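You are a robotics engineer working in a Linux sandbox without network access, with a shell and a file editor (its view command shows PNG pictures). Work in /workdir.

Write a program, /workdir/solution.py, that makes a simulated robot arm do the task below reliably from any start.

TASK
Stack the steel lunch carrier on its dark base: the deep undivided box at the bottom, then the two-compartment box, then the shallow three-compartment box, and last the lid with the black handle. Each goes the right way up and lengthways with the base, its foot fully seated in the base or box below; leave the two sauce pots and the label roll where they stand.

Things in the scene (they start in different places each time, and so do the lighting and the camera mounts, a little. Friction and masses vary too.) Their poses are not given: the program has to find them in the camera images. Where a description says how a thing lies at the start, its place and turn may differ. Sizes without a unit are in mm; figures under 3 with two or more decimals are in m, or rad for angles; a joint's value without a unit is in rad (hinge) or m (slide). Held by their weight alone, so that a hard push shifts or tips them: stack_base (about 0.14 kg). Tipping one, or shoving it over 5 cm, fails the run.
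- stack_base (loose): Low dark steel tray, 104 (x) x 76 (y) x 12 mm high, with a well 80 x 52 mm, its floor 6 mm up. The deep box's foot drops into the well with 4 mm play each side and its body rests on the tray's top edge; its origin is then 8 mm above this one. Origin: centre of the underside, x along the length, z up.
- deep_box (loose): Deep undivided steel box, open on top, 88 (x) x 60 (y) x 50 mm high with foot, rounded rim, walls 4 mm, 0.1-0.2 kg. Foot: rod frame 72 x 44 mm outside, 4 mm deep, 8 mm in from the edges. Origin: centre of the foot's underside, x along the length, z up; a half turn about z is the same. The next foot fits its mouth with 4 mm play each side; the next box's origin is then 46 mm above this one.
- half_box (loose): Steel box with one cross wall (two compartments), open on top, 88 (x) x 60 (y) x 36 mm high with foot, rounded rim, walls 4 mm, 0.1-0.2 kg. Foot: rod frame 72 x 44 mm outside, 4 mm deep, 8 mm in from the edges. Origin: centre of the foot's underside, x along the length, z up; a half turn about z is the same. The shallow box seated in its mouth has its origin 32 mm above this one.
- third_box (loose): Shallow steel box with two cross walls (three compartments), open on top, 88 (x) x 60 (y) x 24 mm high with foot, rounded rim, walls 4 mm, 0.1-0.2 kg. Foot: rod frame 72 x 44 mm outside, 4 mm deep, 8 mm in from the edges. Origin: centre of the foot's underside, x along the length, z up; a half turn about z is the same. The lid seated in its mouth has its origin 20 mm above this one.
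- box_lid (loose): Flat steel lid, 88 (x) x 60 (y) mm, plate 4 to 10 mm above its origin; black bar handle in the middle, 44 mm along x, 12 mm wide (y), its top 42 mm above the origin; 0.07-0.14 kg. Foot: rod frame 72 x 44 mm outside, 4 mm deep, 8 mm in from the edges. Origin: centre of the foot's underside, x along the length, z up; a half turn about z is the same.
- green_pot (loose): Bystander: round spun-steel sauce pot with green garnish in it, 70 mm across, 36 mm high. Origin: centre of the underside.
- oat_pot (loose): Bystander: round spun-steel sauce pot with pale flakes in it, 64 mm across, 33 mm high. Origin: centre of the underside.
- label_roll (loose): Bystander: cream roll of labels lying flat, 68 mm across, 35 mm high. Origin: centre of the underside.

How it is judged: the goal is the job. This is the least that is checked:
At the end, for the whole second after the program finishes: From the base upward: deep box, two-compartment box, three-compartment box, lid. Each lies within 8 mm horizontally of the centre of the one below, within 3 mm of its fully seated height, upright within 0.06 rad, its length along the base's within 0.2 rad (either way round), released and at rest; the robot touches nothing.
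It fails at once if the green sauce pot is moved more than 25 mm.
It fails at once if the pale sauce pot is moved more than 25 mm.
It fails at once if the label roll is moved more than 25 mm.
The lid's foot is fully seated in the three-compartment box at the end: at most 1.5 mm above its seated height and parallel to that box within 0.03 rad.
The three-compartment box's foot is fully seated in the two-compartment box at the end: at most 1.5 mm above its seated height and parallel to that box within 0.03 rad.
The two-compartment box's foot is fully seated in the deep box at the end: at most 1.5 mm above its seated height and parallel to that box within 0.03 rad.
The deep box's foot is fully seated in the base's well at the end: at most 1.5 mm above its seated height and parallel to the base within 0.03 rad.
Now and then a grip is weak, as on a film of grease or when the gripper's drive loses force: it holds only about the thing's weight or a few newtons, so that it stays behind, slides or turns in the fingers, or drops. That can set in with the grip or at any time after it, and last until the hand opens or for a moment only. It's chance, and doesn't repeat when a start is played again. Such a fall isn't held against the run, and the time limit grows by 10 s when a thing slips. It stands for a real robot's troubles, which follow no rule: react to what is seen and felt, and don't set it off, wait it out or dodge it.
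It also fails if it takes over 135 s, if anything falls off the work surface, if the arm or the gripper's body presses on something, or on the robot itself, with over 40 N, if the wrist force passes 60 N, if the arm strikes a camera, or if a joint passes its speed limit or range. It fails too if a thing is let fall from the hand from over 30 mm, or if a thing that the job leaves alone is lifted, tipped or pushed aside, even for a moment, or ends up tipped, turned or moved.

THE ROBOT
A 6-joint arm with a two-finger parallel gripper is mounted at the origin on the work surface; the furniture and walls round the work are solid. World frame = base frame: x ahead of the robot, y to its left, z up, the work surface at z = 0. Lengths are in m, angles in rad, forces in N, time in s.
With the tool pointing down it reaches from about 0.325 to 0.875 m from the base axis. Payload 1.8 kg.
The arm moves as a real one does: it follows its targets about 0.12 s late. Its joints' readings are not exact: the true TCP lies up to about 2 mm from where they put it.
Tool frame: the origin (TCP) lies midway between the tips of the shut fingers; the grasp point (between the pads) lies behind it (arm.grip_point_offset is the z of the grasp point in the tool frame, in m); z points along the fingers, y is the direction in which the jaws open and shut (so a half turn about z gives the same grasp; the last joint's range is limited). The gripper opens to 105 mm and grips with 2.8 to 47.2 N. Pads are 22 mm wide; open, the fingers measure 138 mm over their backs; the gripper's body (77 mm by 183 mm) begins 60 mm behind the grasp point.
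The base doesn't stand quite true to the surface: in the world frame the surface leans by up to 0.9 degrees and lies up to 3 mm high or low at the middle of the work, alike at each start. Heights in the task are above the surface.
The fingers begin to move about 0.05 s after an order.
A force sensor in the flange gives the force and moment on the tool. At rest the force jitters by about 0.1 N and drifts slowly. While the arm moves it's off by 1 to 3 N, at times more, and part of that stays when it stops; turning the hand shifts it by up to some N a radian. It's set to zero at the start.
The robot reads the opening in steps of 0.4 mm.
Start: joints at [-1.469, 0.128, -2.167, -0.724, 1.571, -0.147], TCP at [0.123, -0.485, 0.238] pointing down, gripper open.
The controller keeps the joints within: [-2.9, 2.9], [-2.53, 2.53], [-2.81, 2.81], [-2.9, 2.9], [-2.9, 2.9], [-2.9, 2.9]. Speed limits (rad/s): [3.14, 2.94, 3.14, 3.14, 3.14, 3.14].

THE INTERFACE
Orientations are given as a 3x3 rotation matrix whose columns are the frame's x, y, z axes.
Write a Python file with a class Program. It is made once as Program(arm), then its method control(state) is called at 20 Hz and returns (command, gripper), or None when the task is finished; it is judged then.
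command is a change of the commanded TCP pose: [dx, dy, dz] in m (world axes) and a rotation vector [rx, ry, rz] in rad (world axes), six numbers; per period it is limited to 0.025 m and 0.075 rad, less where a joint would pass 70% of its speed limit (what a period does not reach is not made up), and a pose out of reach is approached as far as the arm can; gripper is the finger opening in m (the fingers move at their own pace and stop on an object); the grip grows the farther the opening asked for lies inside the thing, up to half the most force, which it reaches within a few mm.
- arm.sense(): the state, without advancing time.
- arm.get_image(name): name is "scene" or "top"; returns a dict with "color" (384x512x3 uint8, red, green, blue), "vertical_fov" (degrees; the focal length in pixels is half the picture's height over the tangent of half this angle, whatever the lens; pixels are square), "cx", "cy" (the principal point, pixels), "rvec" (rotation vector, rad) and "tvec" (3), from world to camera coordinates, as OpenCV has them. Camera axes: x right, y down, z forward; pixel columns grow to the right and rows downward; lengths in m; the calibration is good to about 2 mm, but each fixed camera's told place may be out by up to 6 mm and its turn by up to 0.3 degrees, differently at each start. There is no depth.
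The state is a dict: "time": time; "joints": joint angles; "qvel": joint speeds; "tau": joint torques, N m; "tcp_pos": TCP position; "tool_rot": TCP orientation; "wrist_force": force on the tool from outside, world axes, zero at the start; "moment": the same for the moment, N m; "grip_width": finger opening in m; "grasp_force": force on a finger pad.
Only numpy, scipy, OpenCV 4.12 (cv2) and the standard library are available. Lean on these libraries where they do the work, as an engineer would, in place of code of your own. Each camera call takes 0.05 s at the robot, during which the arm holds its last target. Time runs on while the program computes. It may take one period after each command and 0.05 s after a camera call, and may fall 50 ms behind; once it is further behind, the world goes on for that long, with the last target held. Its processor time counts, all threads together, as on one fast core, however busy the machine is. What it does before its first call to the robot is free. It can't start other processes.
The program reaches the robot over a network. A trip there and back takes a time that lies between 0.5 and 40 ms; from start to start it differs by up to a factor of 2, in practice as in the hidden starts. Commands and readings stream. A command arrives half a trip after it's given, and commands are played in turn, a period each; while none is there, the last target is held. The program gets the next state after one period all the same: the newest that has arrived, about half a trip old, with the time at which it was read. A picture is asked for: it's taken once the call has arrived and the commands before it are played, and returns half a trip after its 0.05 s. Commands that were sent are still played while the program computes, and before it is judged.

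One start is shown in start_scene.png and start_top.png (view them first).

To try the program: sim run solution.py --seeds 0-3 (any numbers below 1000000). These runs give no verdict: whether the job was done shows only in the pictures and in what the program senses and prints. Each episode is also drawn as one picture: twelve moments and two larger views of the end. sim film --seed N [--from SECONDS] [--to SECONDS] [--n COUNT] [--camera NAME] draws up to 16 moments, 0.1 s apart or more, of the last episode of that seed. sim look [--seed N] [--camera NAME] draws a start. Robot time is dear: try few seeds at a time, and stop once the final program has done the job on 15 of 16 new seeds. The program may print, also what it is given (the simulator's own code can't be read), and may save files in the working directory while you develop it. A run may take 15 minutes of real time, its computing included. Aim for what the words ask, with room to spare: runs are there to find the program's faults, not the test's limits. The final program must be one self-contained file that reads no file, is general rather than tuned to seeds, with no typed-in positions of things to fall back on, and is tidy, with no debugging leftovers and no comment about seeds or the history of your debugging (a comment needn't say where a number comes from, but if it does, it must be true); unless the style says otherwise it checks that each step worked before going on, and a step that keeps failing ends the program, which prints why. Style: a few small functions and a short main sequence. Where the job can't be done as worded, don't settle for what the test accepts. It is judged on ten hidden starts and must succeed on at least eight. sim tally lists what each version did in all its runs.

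View /workdir/start_scene.png

View /workdir/start_top.png

```bash
cd /workdir; ls -la; sim --help; sim run --help; sim look --help; sim film --help; nproc; python3 -c "import scipy,cv2;print(scipy.__version__)"
```

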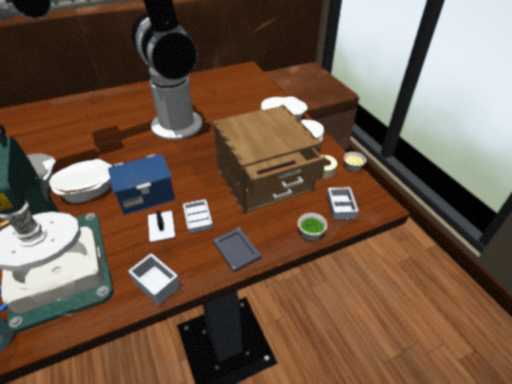

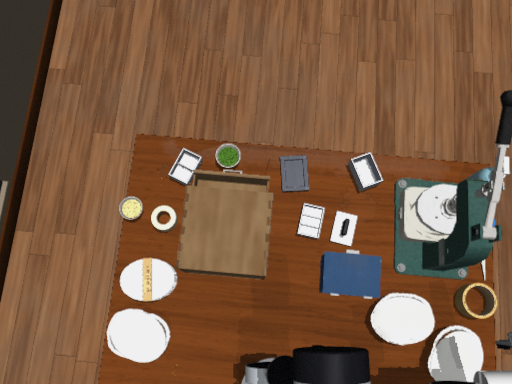

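```text
total 588
drwxr-xr-x  3 agent agent   4096 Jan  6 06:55 .
drwxr-xr-x 23 root  root    4096 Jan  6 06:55 ..
drwxr-xr-x  2 agent agent   4096 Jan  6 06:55 pics
-rw-r--r--  1 agent agent 319498 Jan  1  1970 start_scene.png
-rw-r--r--  1 agent agent 262653 Jan  1  1970 start_top.png
usage: sim [-h] {run,look,film,tally} ...

positional arguments:
  {run,look,film,tally}

options:
  -h, --help            show this help message and exit
usage: sim run [-h] [--seeds SEEDS] [--film] program

positional arguments:
  program

options:
  -h, --help     show this help message and exit
  --seeds SEEDS
  --film
usage: sim look [-h] [--seed SEED] [--camera CAMERA]

options:
  -h, --help       show this help message and exit
  --seed SEED
  --camera CAMERA
usage: sim film [-h] [--seed SEED] [--from START] [--to STOP] [--n N]
                [--camera CAMERA]

options:
  -h, --help       show this help message and exit
  --seed SEED
  --from START
  --to STOP
  --n N
  --camera CAMERA
4
1.16.1
```

```bash
cd /workdir; for s in 0 1 2 3 4 5; do sim look --seed $s; done; ls -la pics . ; python3 -c "import matplotlib"; pip list 2>/dev/null
```

```text
picture: /workdir/pics/look_1.png
picture: /workdir/pics/look_2.png
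picture: /workdir/pics/look_3.png
picture: /workdir/pics/look_4.png
picture: /workdir/pics/look_5.png
picture: /workdir/pics/look_6.png
.:
total 588
drwxr-xr-x  3 agent agent   4096 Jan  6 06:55 .
drwxr-xr-x 23 root  root    4096 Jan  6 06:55 ..
drwxr-xr-x  2 agent agent   4096 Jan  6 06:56 pics
-rw-r--r--  1 agent agent 319498 Jan  1  1970 start_scene.png
-rw-r--r--  1 agent agent 262653 Jan  1  1970 start_top.png

pics:
total 1876
drwxr-xr-x 2 agent agent   4096 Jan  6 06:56 .
drwxr-xr-x 3 agent agent   4096 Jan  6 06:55 ..
-rw-r--r-- 1 agent agent 311945 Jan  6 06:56 look_1.png
-rw-r--r-- 1 agent agent 313609 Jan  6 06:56 look_2.png
-rw-r--r-- 1 agent agent 316722 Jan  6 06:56 look_3.png
-rw-r--r-- 1 agent agent 316479 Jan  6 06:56 look_4.png
-rw-r--r-- 1 agent agent 316114 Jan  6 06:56 look_5.png
-rw-r--r-- 1 agent agent 320559 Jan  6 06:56 look_6.png
Traceback (most recent call last):
  File "<string>", line 1, in <module>
    import matplotlib
ModuleNotFoundError: No module named 'matplotlib'
```

```bash
cd /workdir; cat > grab.py <<'E'
import numpy as np, cv2, pickle, os, time
class Program:
    def __init__(s, arm):
        s.arm=arm
        d={n:[arm.get_image(n) for _ in range(3)] for n in ('scene','top')}
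        d['state']=arm.sense(); d['gpo']=arm.grip_point_offset
        print([a for a in dir(arm) if not a.startswith('_')], arm.grip_point_offset, d['state'])
        for n in ('scene','top'): print({k:v for k,v in d[n][0].items() if k!='color'})
        os.makedirs('data',exist_ok=True)
        pickle.dump(d,open('data/g%d.pkl'%time.time_ns(),'wb'))
    def control(s,st): return None
E
sim run grab.py --seeds 0-3; ls data; python3 -c "
import cv2,numpy as np
a=[cv2.imread('pics/look_%d.png'%i) for i in range(1,7)];print(a[0].shape)
cv2.imwrite('m.png',np.vstack([np.hstack(a[:3]),np.hstack(a[3:])]))"
```

View /workdir/m.png

```text
seed 0: ran (1.72 s)
  peaks (forces smoothed over 0.04 s; joint_speed as a share of its limit): {'wrist_N': 0.01, 'joint_speed': 0.0}
  printed:
    ['IKError', 'get_image', 'grip_point_offset', 'sense'] -0.0115 {'time': 0.4167, 'joints': array([-1.46868258,  0.12879875, -2.16789341, -0.72374931,  1.57080512,
           -0.14670105]), 'qvel': array([ 0.00131422,  0.00092579,  0.00068947, -0.00033749,  0.00086728,
           -0.00091014]), 'tau': array([-3.20052740e-01, -2.89717865e+01,  2.20195763e+01, -3.27564686e+00,
           -7.53968138e-02,  1.17691709e-02]), 'tcp_pos': array([ 0.12308321, -0.48402898,  0.23758786]), 'tool_rot': array([[ 2.46255198e-01, -9.69205001e-01, -2.10058945e-04],
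           [-9.69202700e-01, -2.46255077e-01,  2.13623164e-03],
           [-2.12217447e-03, -3.22468451e-04, -9.99997696e-01]]), 'wrist_force': array([-0.15686953, -0.00187277, -0.05621501]), 'moment': array([-0.00244463,  0.00603292, -0.00585714]), 'grasp_force': 0.0, 'grip_width': 0.105183}
    {'vertical_fov': 56.73930045333107, 'cx': 264.23708679594006, 'cy': 196.82404976840016, 'rvec': array([ 2.0228812 ,  1.33332569, -0.56310193]), 'tvec': array([-0.25774631, -0.25980387,  1.26340598])}
    {'vertical_fov': 43.57700216239653, 'cx': 251.75363859336863, 'cy': 191.17269393519481, 'rvec': array([ 2.09550869, -2.1061504 ,  0.22912014]), 'tvec': array([0.10439273, 0.50750314, 1.2390953 ])}
seed 1: ran (1.67 s)
  peaks (forces smoothed over 0.04 s; joint_speed as a share of its limit): {'wrist_N': 0.01, 'joint_speed': 0.0}
  printed:
    ['IKError', 'get_image', 'grip_point_offset', 'sense'] -0.0115 {'time': 0.3667, 'joints': array([-1.46868066,  0.1288038 , -2.16789564, -0.7237299 ,  1.57080986,
           -0.14670091]), 'qvel': array([-5.18551756e-04, -4.83043653e-04,  4.99377706e-04,  5.15001031e-04,
            6.51873141e-04,  2.16628718e-05]), 'tau': array([-2.95421274e-01, -2.85222779e+01,  2.16731118e+01, -3.29812039e+00,
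            2.50786736e-02, -4.69765965e-02]), 'tcp_pos': array([ 0.12308462, -0.48402331,  0.23758043]), 'tool_rot': array([[ 2.46256915e-01, -9.69204565e-01, -2.08070044e-04],
           [-9.69202207e-01, -2.46256781e-01,  2.16326132e-03],
           [-2.14788140e-03, -3.31056112e-04, -9.99997639e-01]]), 'wrist_force': array([ 0.19901505, -0.04089735, -0.01043293]), 'moment': array([ 0.00383871,  0.01585367, -0.00152597]), 'grasp_force': 0.0, 'grip_width': 0.105183}
    {'vertical_fov': 56.73930045333107, 'cx': 264.23708679594006, 'cy': 196.82404976840016, 'rvec': array([ 2.03902364,  1.34671498, -0.52471836]), 'tvec': array([-0.29988488, -0.30128708,  1.25812006])}
    {'vertical_fov': 43.57700216239653, 'cx': 251.75363859336863, 'cy': 191.17269393519481, 'rvec': array([ 2.09521114, -2.13631343,  0.20816574]), 'tvec': array([0.09429841, 0.47477733, 1.2471899 ])}
seed 2: ran (1.69 s)
  peaks (forces smoothed over 0.04 s; joint_speed as a share of its limit): {'wrist_N': 0.01, 'joint_speed': 0.0}
  printed:
    ['IKError', 'get_image', 'grip_point_offset', 'sense'] -0.0115 {'time': 0.3833, 'joints': array([-1.46868727,  0.12879538, -2.16789958, -0.72374525,  1.57080625,
           -0.14669921]), 'qvel': array([-0.0008542 ,  0.00054841,  0.00039249, -0.00097163, -0.00029386,
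            0.00089123]), 'tau': array([-2.65849091e-01, -2.87031632e+01,  2.17658434e+01, -3.27943865e+00,
           -3.07637728e-02, -1.21258909e-03]), 'tcp_pos': array([ 0.12308084, -0.48402616,  0.23758596]), 'tool_rot': array([[ 2.46248861e-01, -9.69206611e-01, -2.09628743e-04],
           [-9.69204296e-01, -2.46248736e-01,  2.14316744e-03],
           [-2.12879286e-03, -3.24579462e-04, -9.99997681e-01]]), 'wrist_force': array([-0.20736967, -0.07924752,  0.14685901]), 'moment': array([ 0.005795  , -0.00112133,  0.00943801]), 'grasp_force': 0.0, 'grip_width': 0.105183}
    {'vertical_fov': 56.73930045333107, 'cx': 264.23708679594006, 'cy': 196.82404976840016, 'rvec': array([ 2.01918461,  1.37558983, -0.52911899]), 'tvec': array([-0.25163111, -0.29273707,  1.25809076])}
    {'vertical_fov': 43.57700216239653, 'cx': 251.75363859336863, 'cy': 191.17269393519481, 'rvec': array([ 2.07317526, -2.12781732,  0.21619462]), 'tvec': array([0.10247591, 0.4903943 , 1.26796214])}
seed 3: ran (1.67 s)
  peaks (forces smoothed over 0.04 s; joint_speed as a share of its limit): {'wrist_N': 0.01, 'joint_speed': 0.0}
  printed:
    ['IKError', 'get_image', 'grip_point_offset', 'sense'] -0.0115 {'time': 0.3667, 'joints': array([-1.4686888 ,  0.12879909, -2.16788748, -0.72374038,  1.57079787,
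           -0.14669932]), 'qvel': array([ 0.00049572,  0.00094125,  0.00118341, -0.00050002, -0.00065871,
           -0.00059382]), 'tau': array([-3.25167824e-01, -2.85558087e+01,  2.16707275e+01, -3.28086942e+00,
           -1.95132949e-02,  8.56204473e-03]), 'tcp_pos': array([ 0.1230787 , -0.48403051,  0.2375885 ]), 'tool_rot': array([[ 2.46247492e-01, -9.69206957e-01, -2.17605407e-04],
           [-9.69204648e-01, -2.46247386e-01,  2.13882745e-03],
           [-2.12655121e-03, -3.15776725e-04, -9.99997689e-01]]), 'wrist_force': array([-0.02468752,  0.10590335,  0.00541737]), 'moment': array([-0.00264679,  0.007981  , -0.00420693]), 'grasp_force': 0.0, 'grip_width': 0.105183}
    {'vertical_fov': 56.73930045333107, 'cx': 264.23708679594006, 'cy': 196.82404976840016, 'rvec': array([ 2.00958469,  1.3580116 , -0.52814916]), 'tvec': array([-0.28054755, -0.27262374,  1.26562027])}
    {'vertical_fov': 43.57700216239653, 'cx': 251.75363859336863, 'cy': 191.17269393519481, 'rvec': array([ 2.09379524, -2.12219774,  0.20528431]), 'tvec': array([0.09599358, 0.48991485, 1.26605011])}
4 run
g1799218591813338299.pkl
g1799218591892870695.pkl
g1799218592053866045.pkl
g1799218592213367096.pkl
(384, 512, 3)
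```

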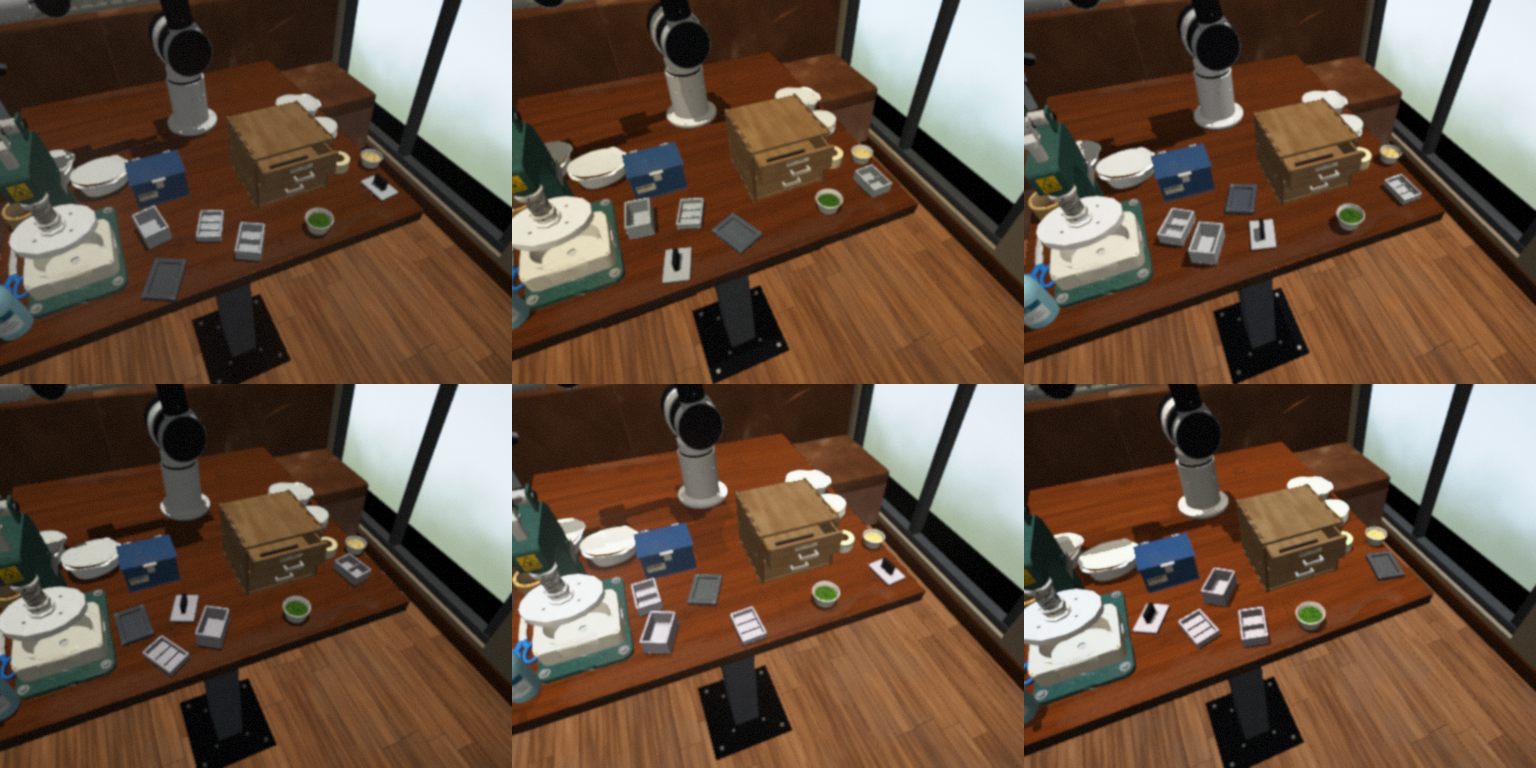

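```bash
cd /workdir; rm data/*; sed -i '/print/d;/for n in (.scene.,.top.): *$/d' grab.py; cat grab.py; for s in $(seq 0 19); do sim run grab.py --seeds $s >/dev/null; mv data/g*.pkl data/s$s.pkl; done; ls data
cat > v.py <<'E'
import cv2,numpy as np,pickle
def load(s): return pickle.load(open(f'data/s{s}.pkl','rb'))
def ortho(im,z,x0=.25,x1=.8,y0=-.5,y1=.55,res=.001):
    xs=np.arange(x1,x0,-res); ys=np.arange(y1,y0,-res)
    X,Y=np.meshgrid(xs,ys,indexing='ij')
    R=cv2.Rodrigues(im['rvec'])[0]; P=np.stack([X,Y,0*X+z],-1)@R.T+im['tvec']
    f=192/np.tan(np.radians(im['vertical_fov'])/2)
    return cv2.remap(im['color'],(f*P[...,0]/P[...,2]+im['cx']).astype('f'),(f*P[...,1]/P[...,2]+im['cy']).astype('f'),cv2.INTER_CUBIC)[...,::-1]
if __name__=='__main__':
    a=[ortho(load(s)['top'][0],0.02,res=.002) for s in range(20)]
    cv2.imwrite('m.png',np.vstack([np.hstack(a[i*4:i*4+4]) for i in range(5)]))
    d=load(0)
    cv2.imwrite('m2.png',np.vstack([cv2.resize(d['top'][0]['color'][120:320,100:500,::-1],None,fx=4,fy=4,interpolation=cv2.INTER_CUBIC),cv2.resize(d['scene'][0]['color'][130:330,40:440,::-1],None,fx=4,fy=4,interpolation=cv2.INTER_CUBIC)]))
    for n in ('top','scene'):
        i=d[n][0];print(-cv2.Rodrigues(i['rvec'])[0].T@i['tvec'], np.std(i['color'].astype(float)-d[n][1]['color'])/1.41)
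E
python3 v.py
```

View /workdir/m.png

View /workdir/m2.png

```text
import numpy as np, cv2, pickle, os, time
class Program:
    def __init__(s, arm):
        s.arm=arm
        d={n:[arm.get_image(n) for _ in range(3)] for n in ('scene','top')}
        d['state']=arm.sense(); d['gpo']=arm.grip_point_offset
        os.makedirs('data',exist_ok=True)
        pickle.dump(d,open('data/g%d.pkl'%time.time_ns(),'wb'))
    def control(s,st): return None
s0.pkl
s1.pkl
s10.pkl
s11.pkl
s12.pkl
s13.pkl
s14.pkl
s15.pkl
s16.pkl
s17.pkl
s18.pkl
s19.pkl
s2.pkl
s3.pkl
s4.pkl
s5.pkl
s6.pkl
s7.pkl
s8.pkl
s9.pkl
[0.22121771 0.09499859 1.32130709] 0.9223426669753463
[ 1.09789548 -0.18554389  0.70023201] 2.2797822847746123
```

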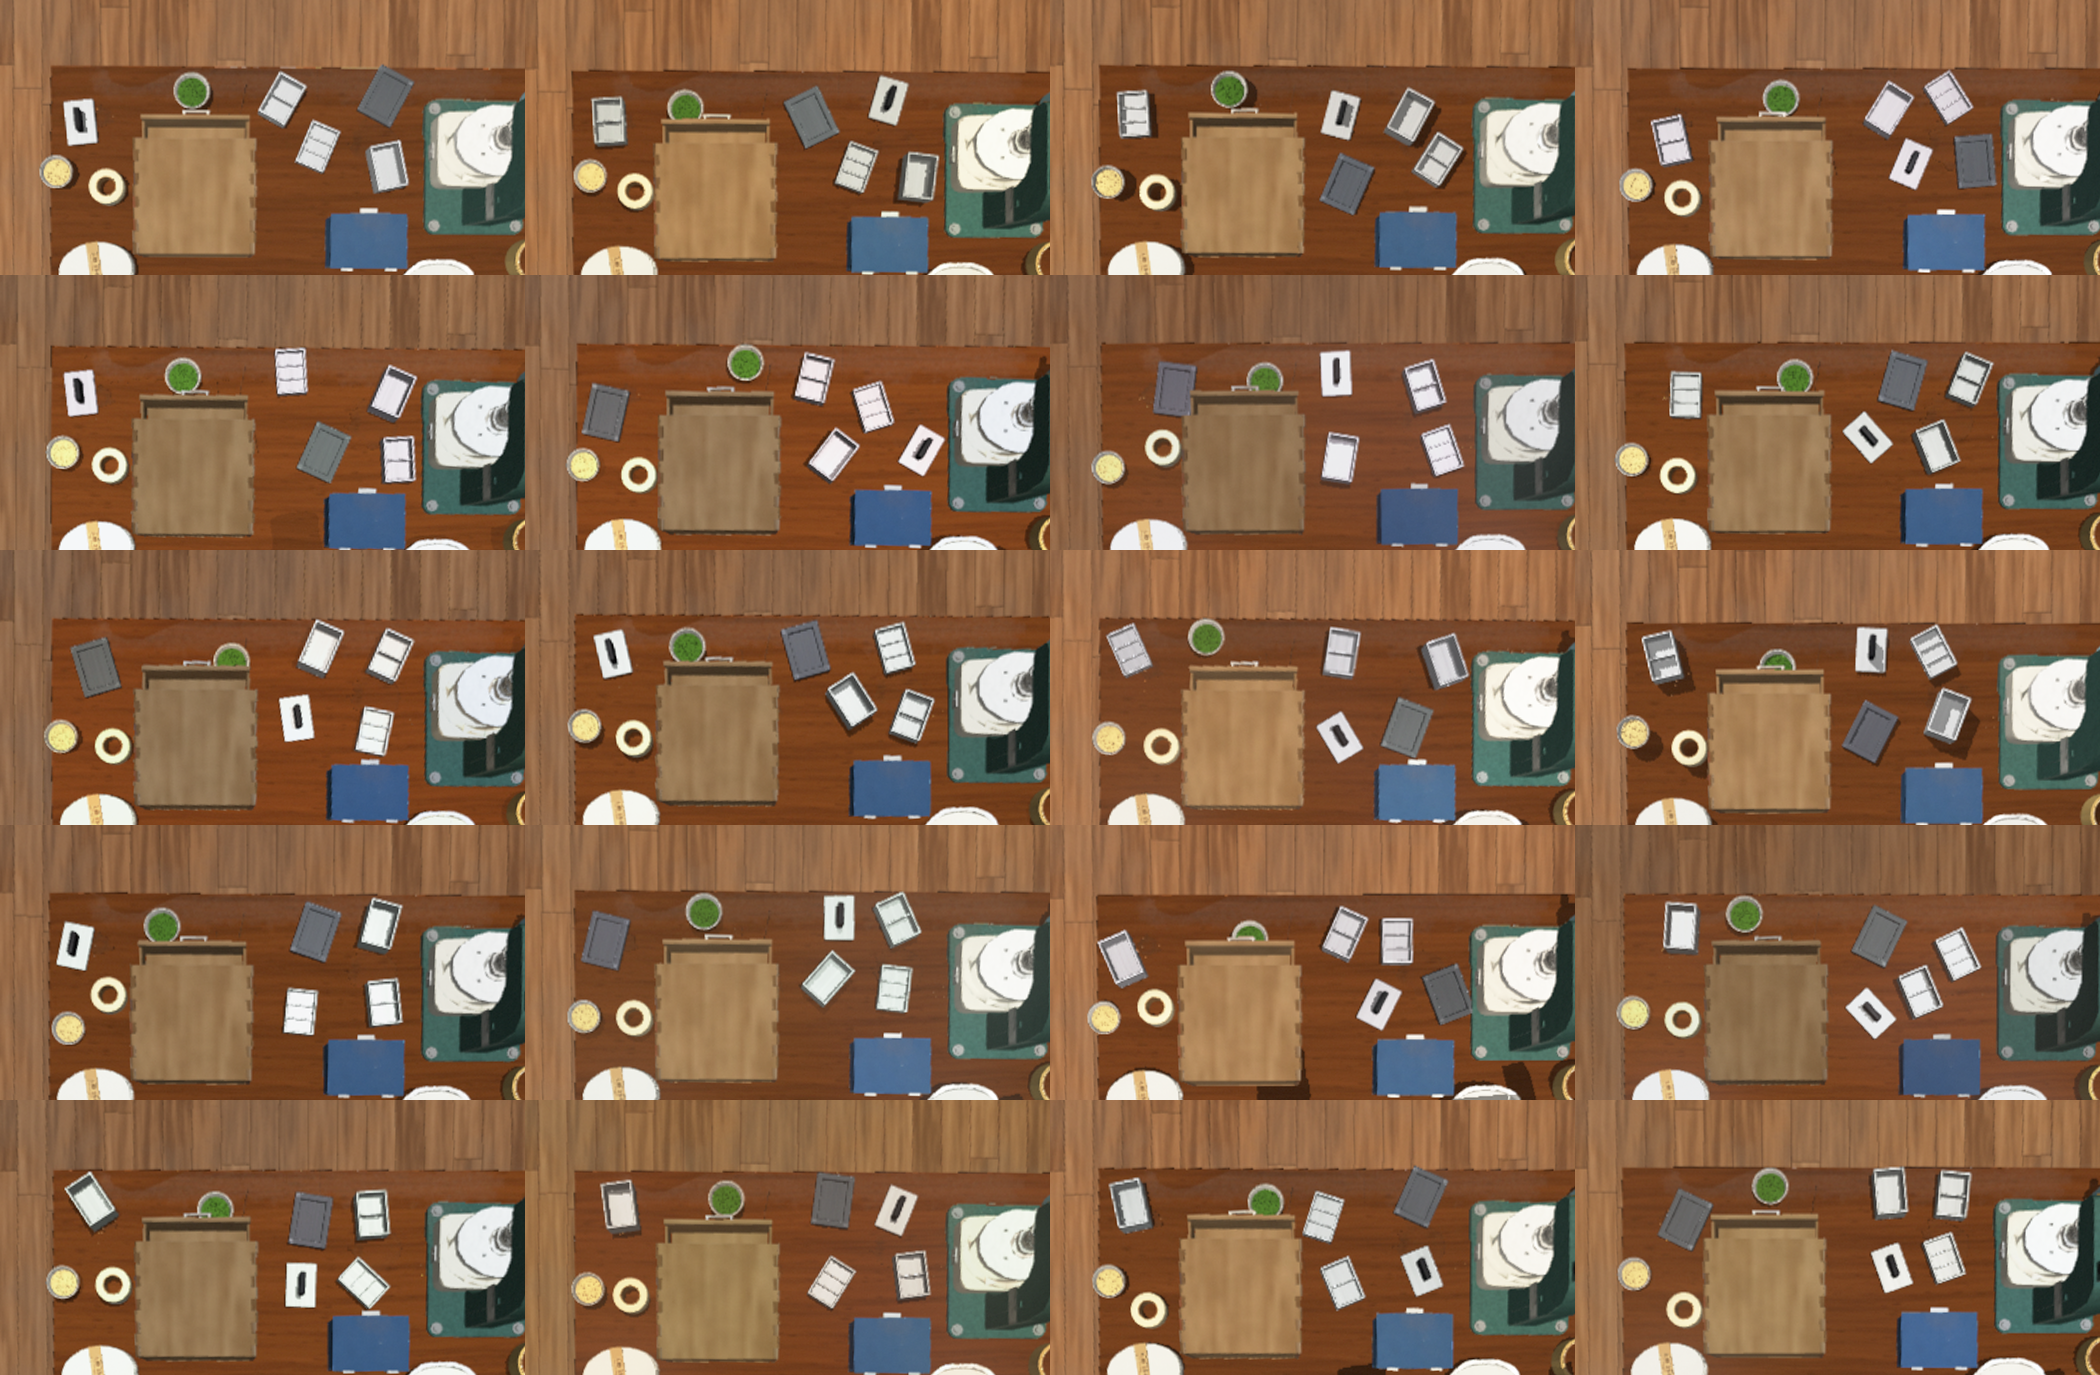

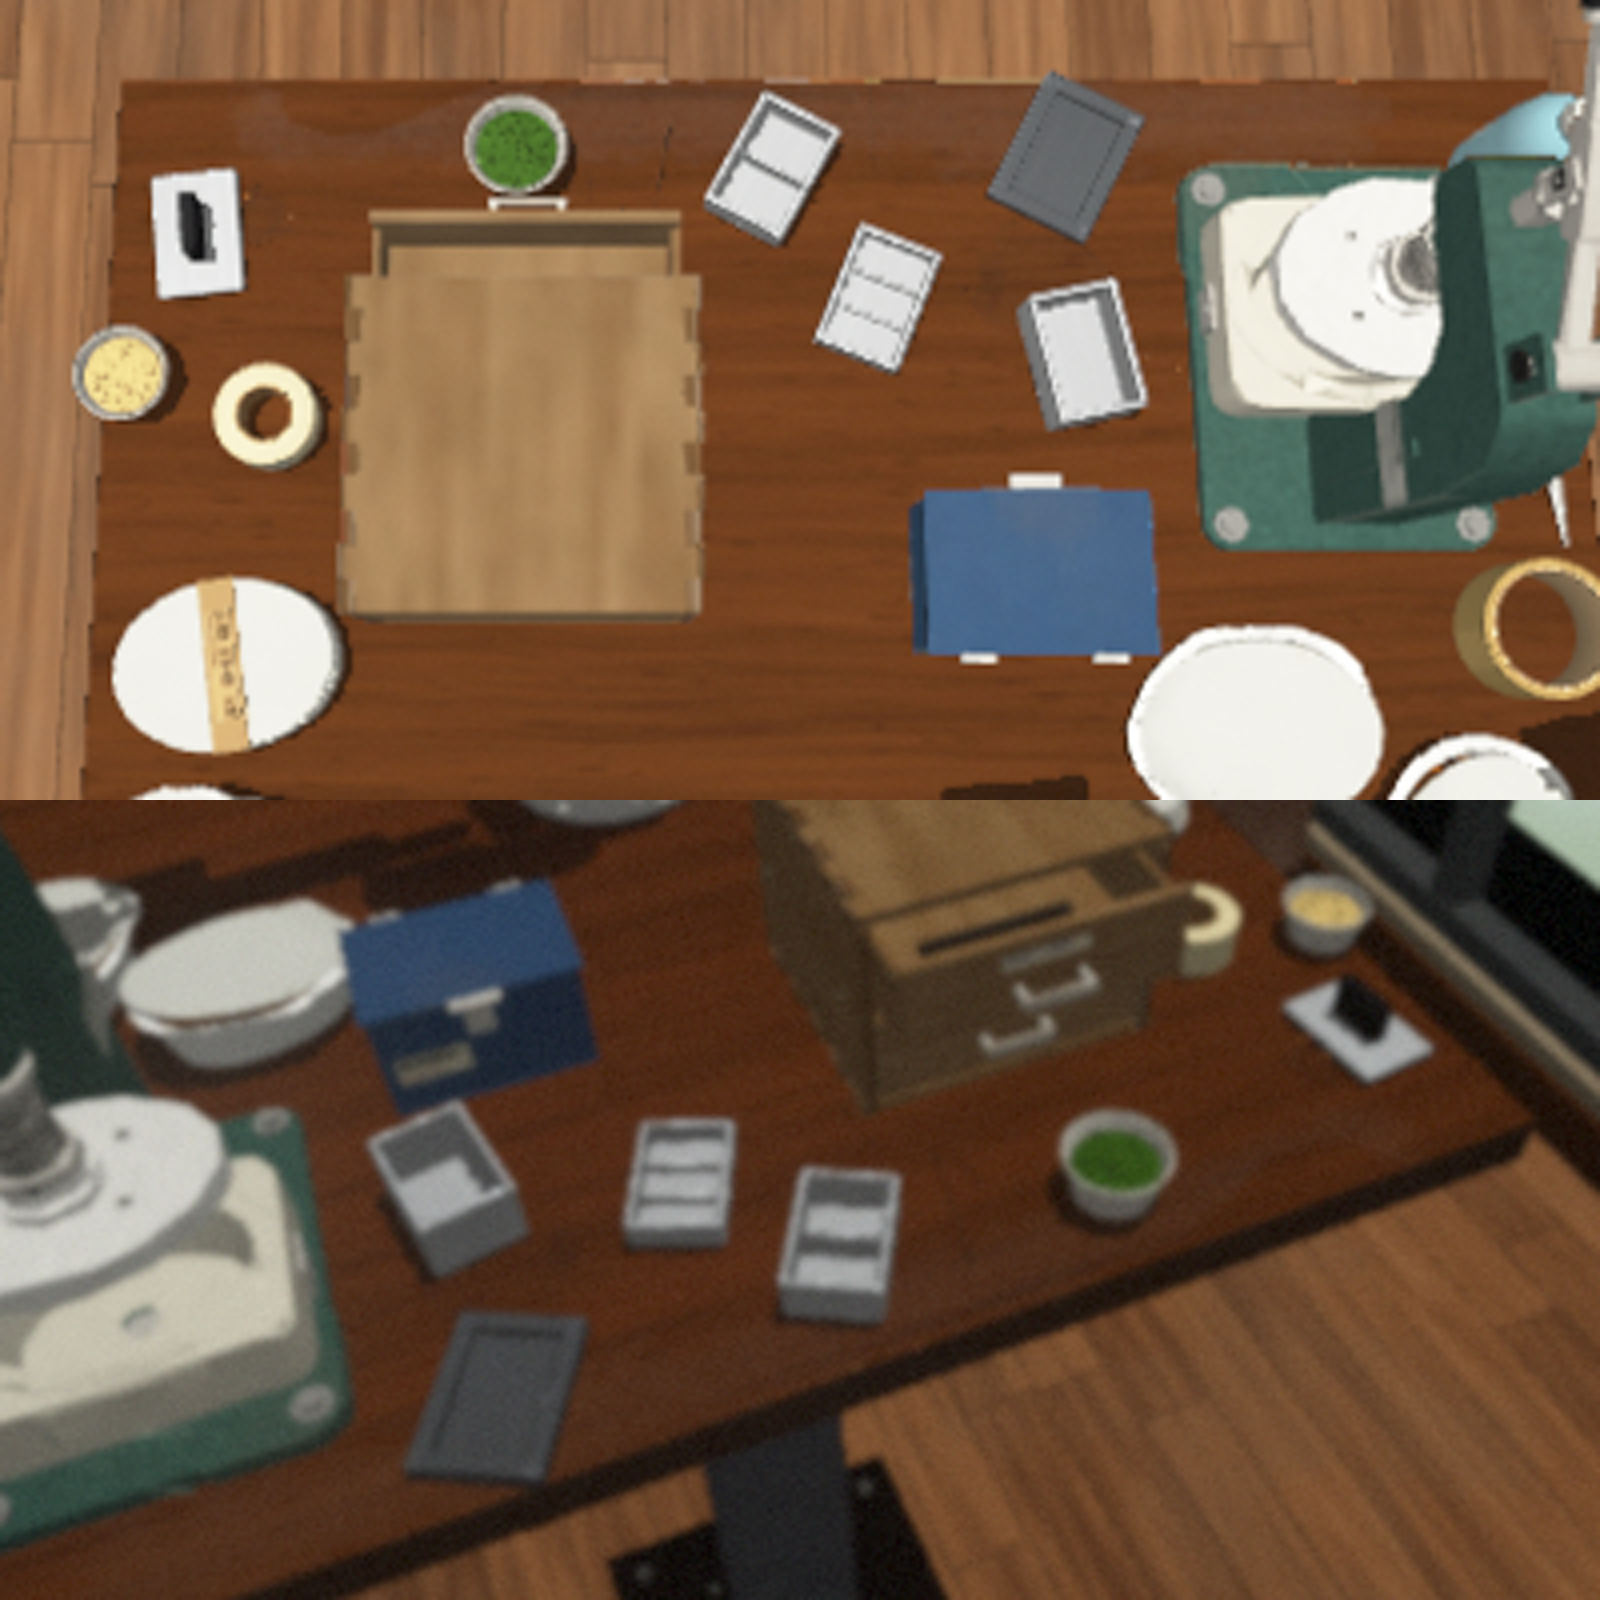

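```bash
cd /workdir; cat > tri.py <<'E'
from v import *
d=load(0)
def ray(im,u,v):
    R=cv2.Rodrigues(im['rvec'])[0];f=192/np.tan(np.radians(im['vertical_fov'])/2)
    r=R.T@np.array([(u-im['cx'])/f,(v-im['cy'])/f,1]);return -R.T@im['tvec'],r/np.linalg.norm(r)
def tri(a,b):
    o1,r1=ray(d['top'][0],(a[0]+.5)/4-.5+100,(a[1]+.5)/4-.5+120);o2,r2=ray(d['scene'][0],(b[0]+.5)/4-.5+40,(b[1]-800+.5)/4-.5+130)
    t=np.linalg.lstsq(np.c_[r1,-r2],o2-o1,rcond=None)[0];p,q=o1+t[0]*r1,o2+t[1]*r2
    return ((p+q)/2).round(3),(p-q).round(3)
for n,a,b in [('chest',(700,276),(862,918)),('chest2',(348,276),(1172,828)),('drawer',(682,212),(897,975)),('drawer2',(371,212),(1195,888)),('blue',(925,492),(582,962)),('blue2',(1150,492),(365,1022)),('bolt',(1208,188),(315,1403)),('bolt2',(1232,524),(270,1122)),('hole',(1350,236),(122,1202)),('hole2',(1358,316),(122,1134)),('tablecorner',(122,81),(1530,1122)),('green',(517,148),(1117,1162)),('oat',(124,374),(1328,910))]: print(n,*tri(a,b))
# mean picture at furniture heights
for z in (0,.165):
  a=[ortho(load(s)['top'][0],z,x0=0,x1=.8,y0=-.7,y1=.55,res=.0015) for s in range(20)]
  cv2.imwrite(f'm{z}.png',np.mean(a,0))
a=[cv2.resize(np.hstack([load(s)['scene'][0]['color'],load(s)['top'][0]['color']])[...,::-1],None,fx=2,fy=2,interpolation=cv2.INTER_CUBIC) for s in (6,14)]
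cv2.imwrite('m.png',np.vstack(a))
E
python3 tri.py
```

View /workdir/m.png

```text
chest [0.487 0.048 0.18 ] [-0.002 -0.004 -0.   ]
chest2 [0.486 0.259 0.184] [0.    0.001 0.   ]
drawer [0.53  0.055 0.168] [0.    0.001 0.   ]
drawer2 [0.531 0.249 0.172] [-0.001 -0.002 -0.001]
blue [ 0.363 -0.099  0.1  ] [-0. -0.  0.]
blue2 [ 0.363 -0.24   0.098] [-0.001 -0.005  0.001]
bolt [ 0.582 -0.315  0.029] [-0.    -0.002  0.001]
bolt2 [ 0.349 -0.316  0.025] [-0.    -0.001  0.   ]
hole [ 0.517 -0.365  0.15 ] [ 0.     0.002 -0.001]
hole2 [ 0.465 -0.364  0.15 ] [-0. -0.  0.]
tablecorner [0.669 0.448 0.016] [0.001 0.002 0.001]
green [0.611 0.166 0.042] [-0.001 -0.001 -0.   ]
oat [0.453 0.432 0.042] [-0.002 -0.003 -0.001]
[ WARN:0@0.390] global loadsave.cpp:1063 imwrite_ Unsupported depth image for selected encoder is fallbacked to CV_8U.
```

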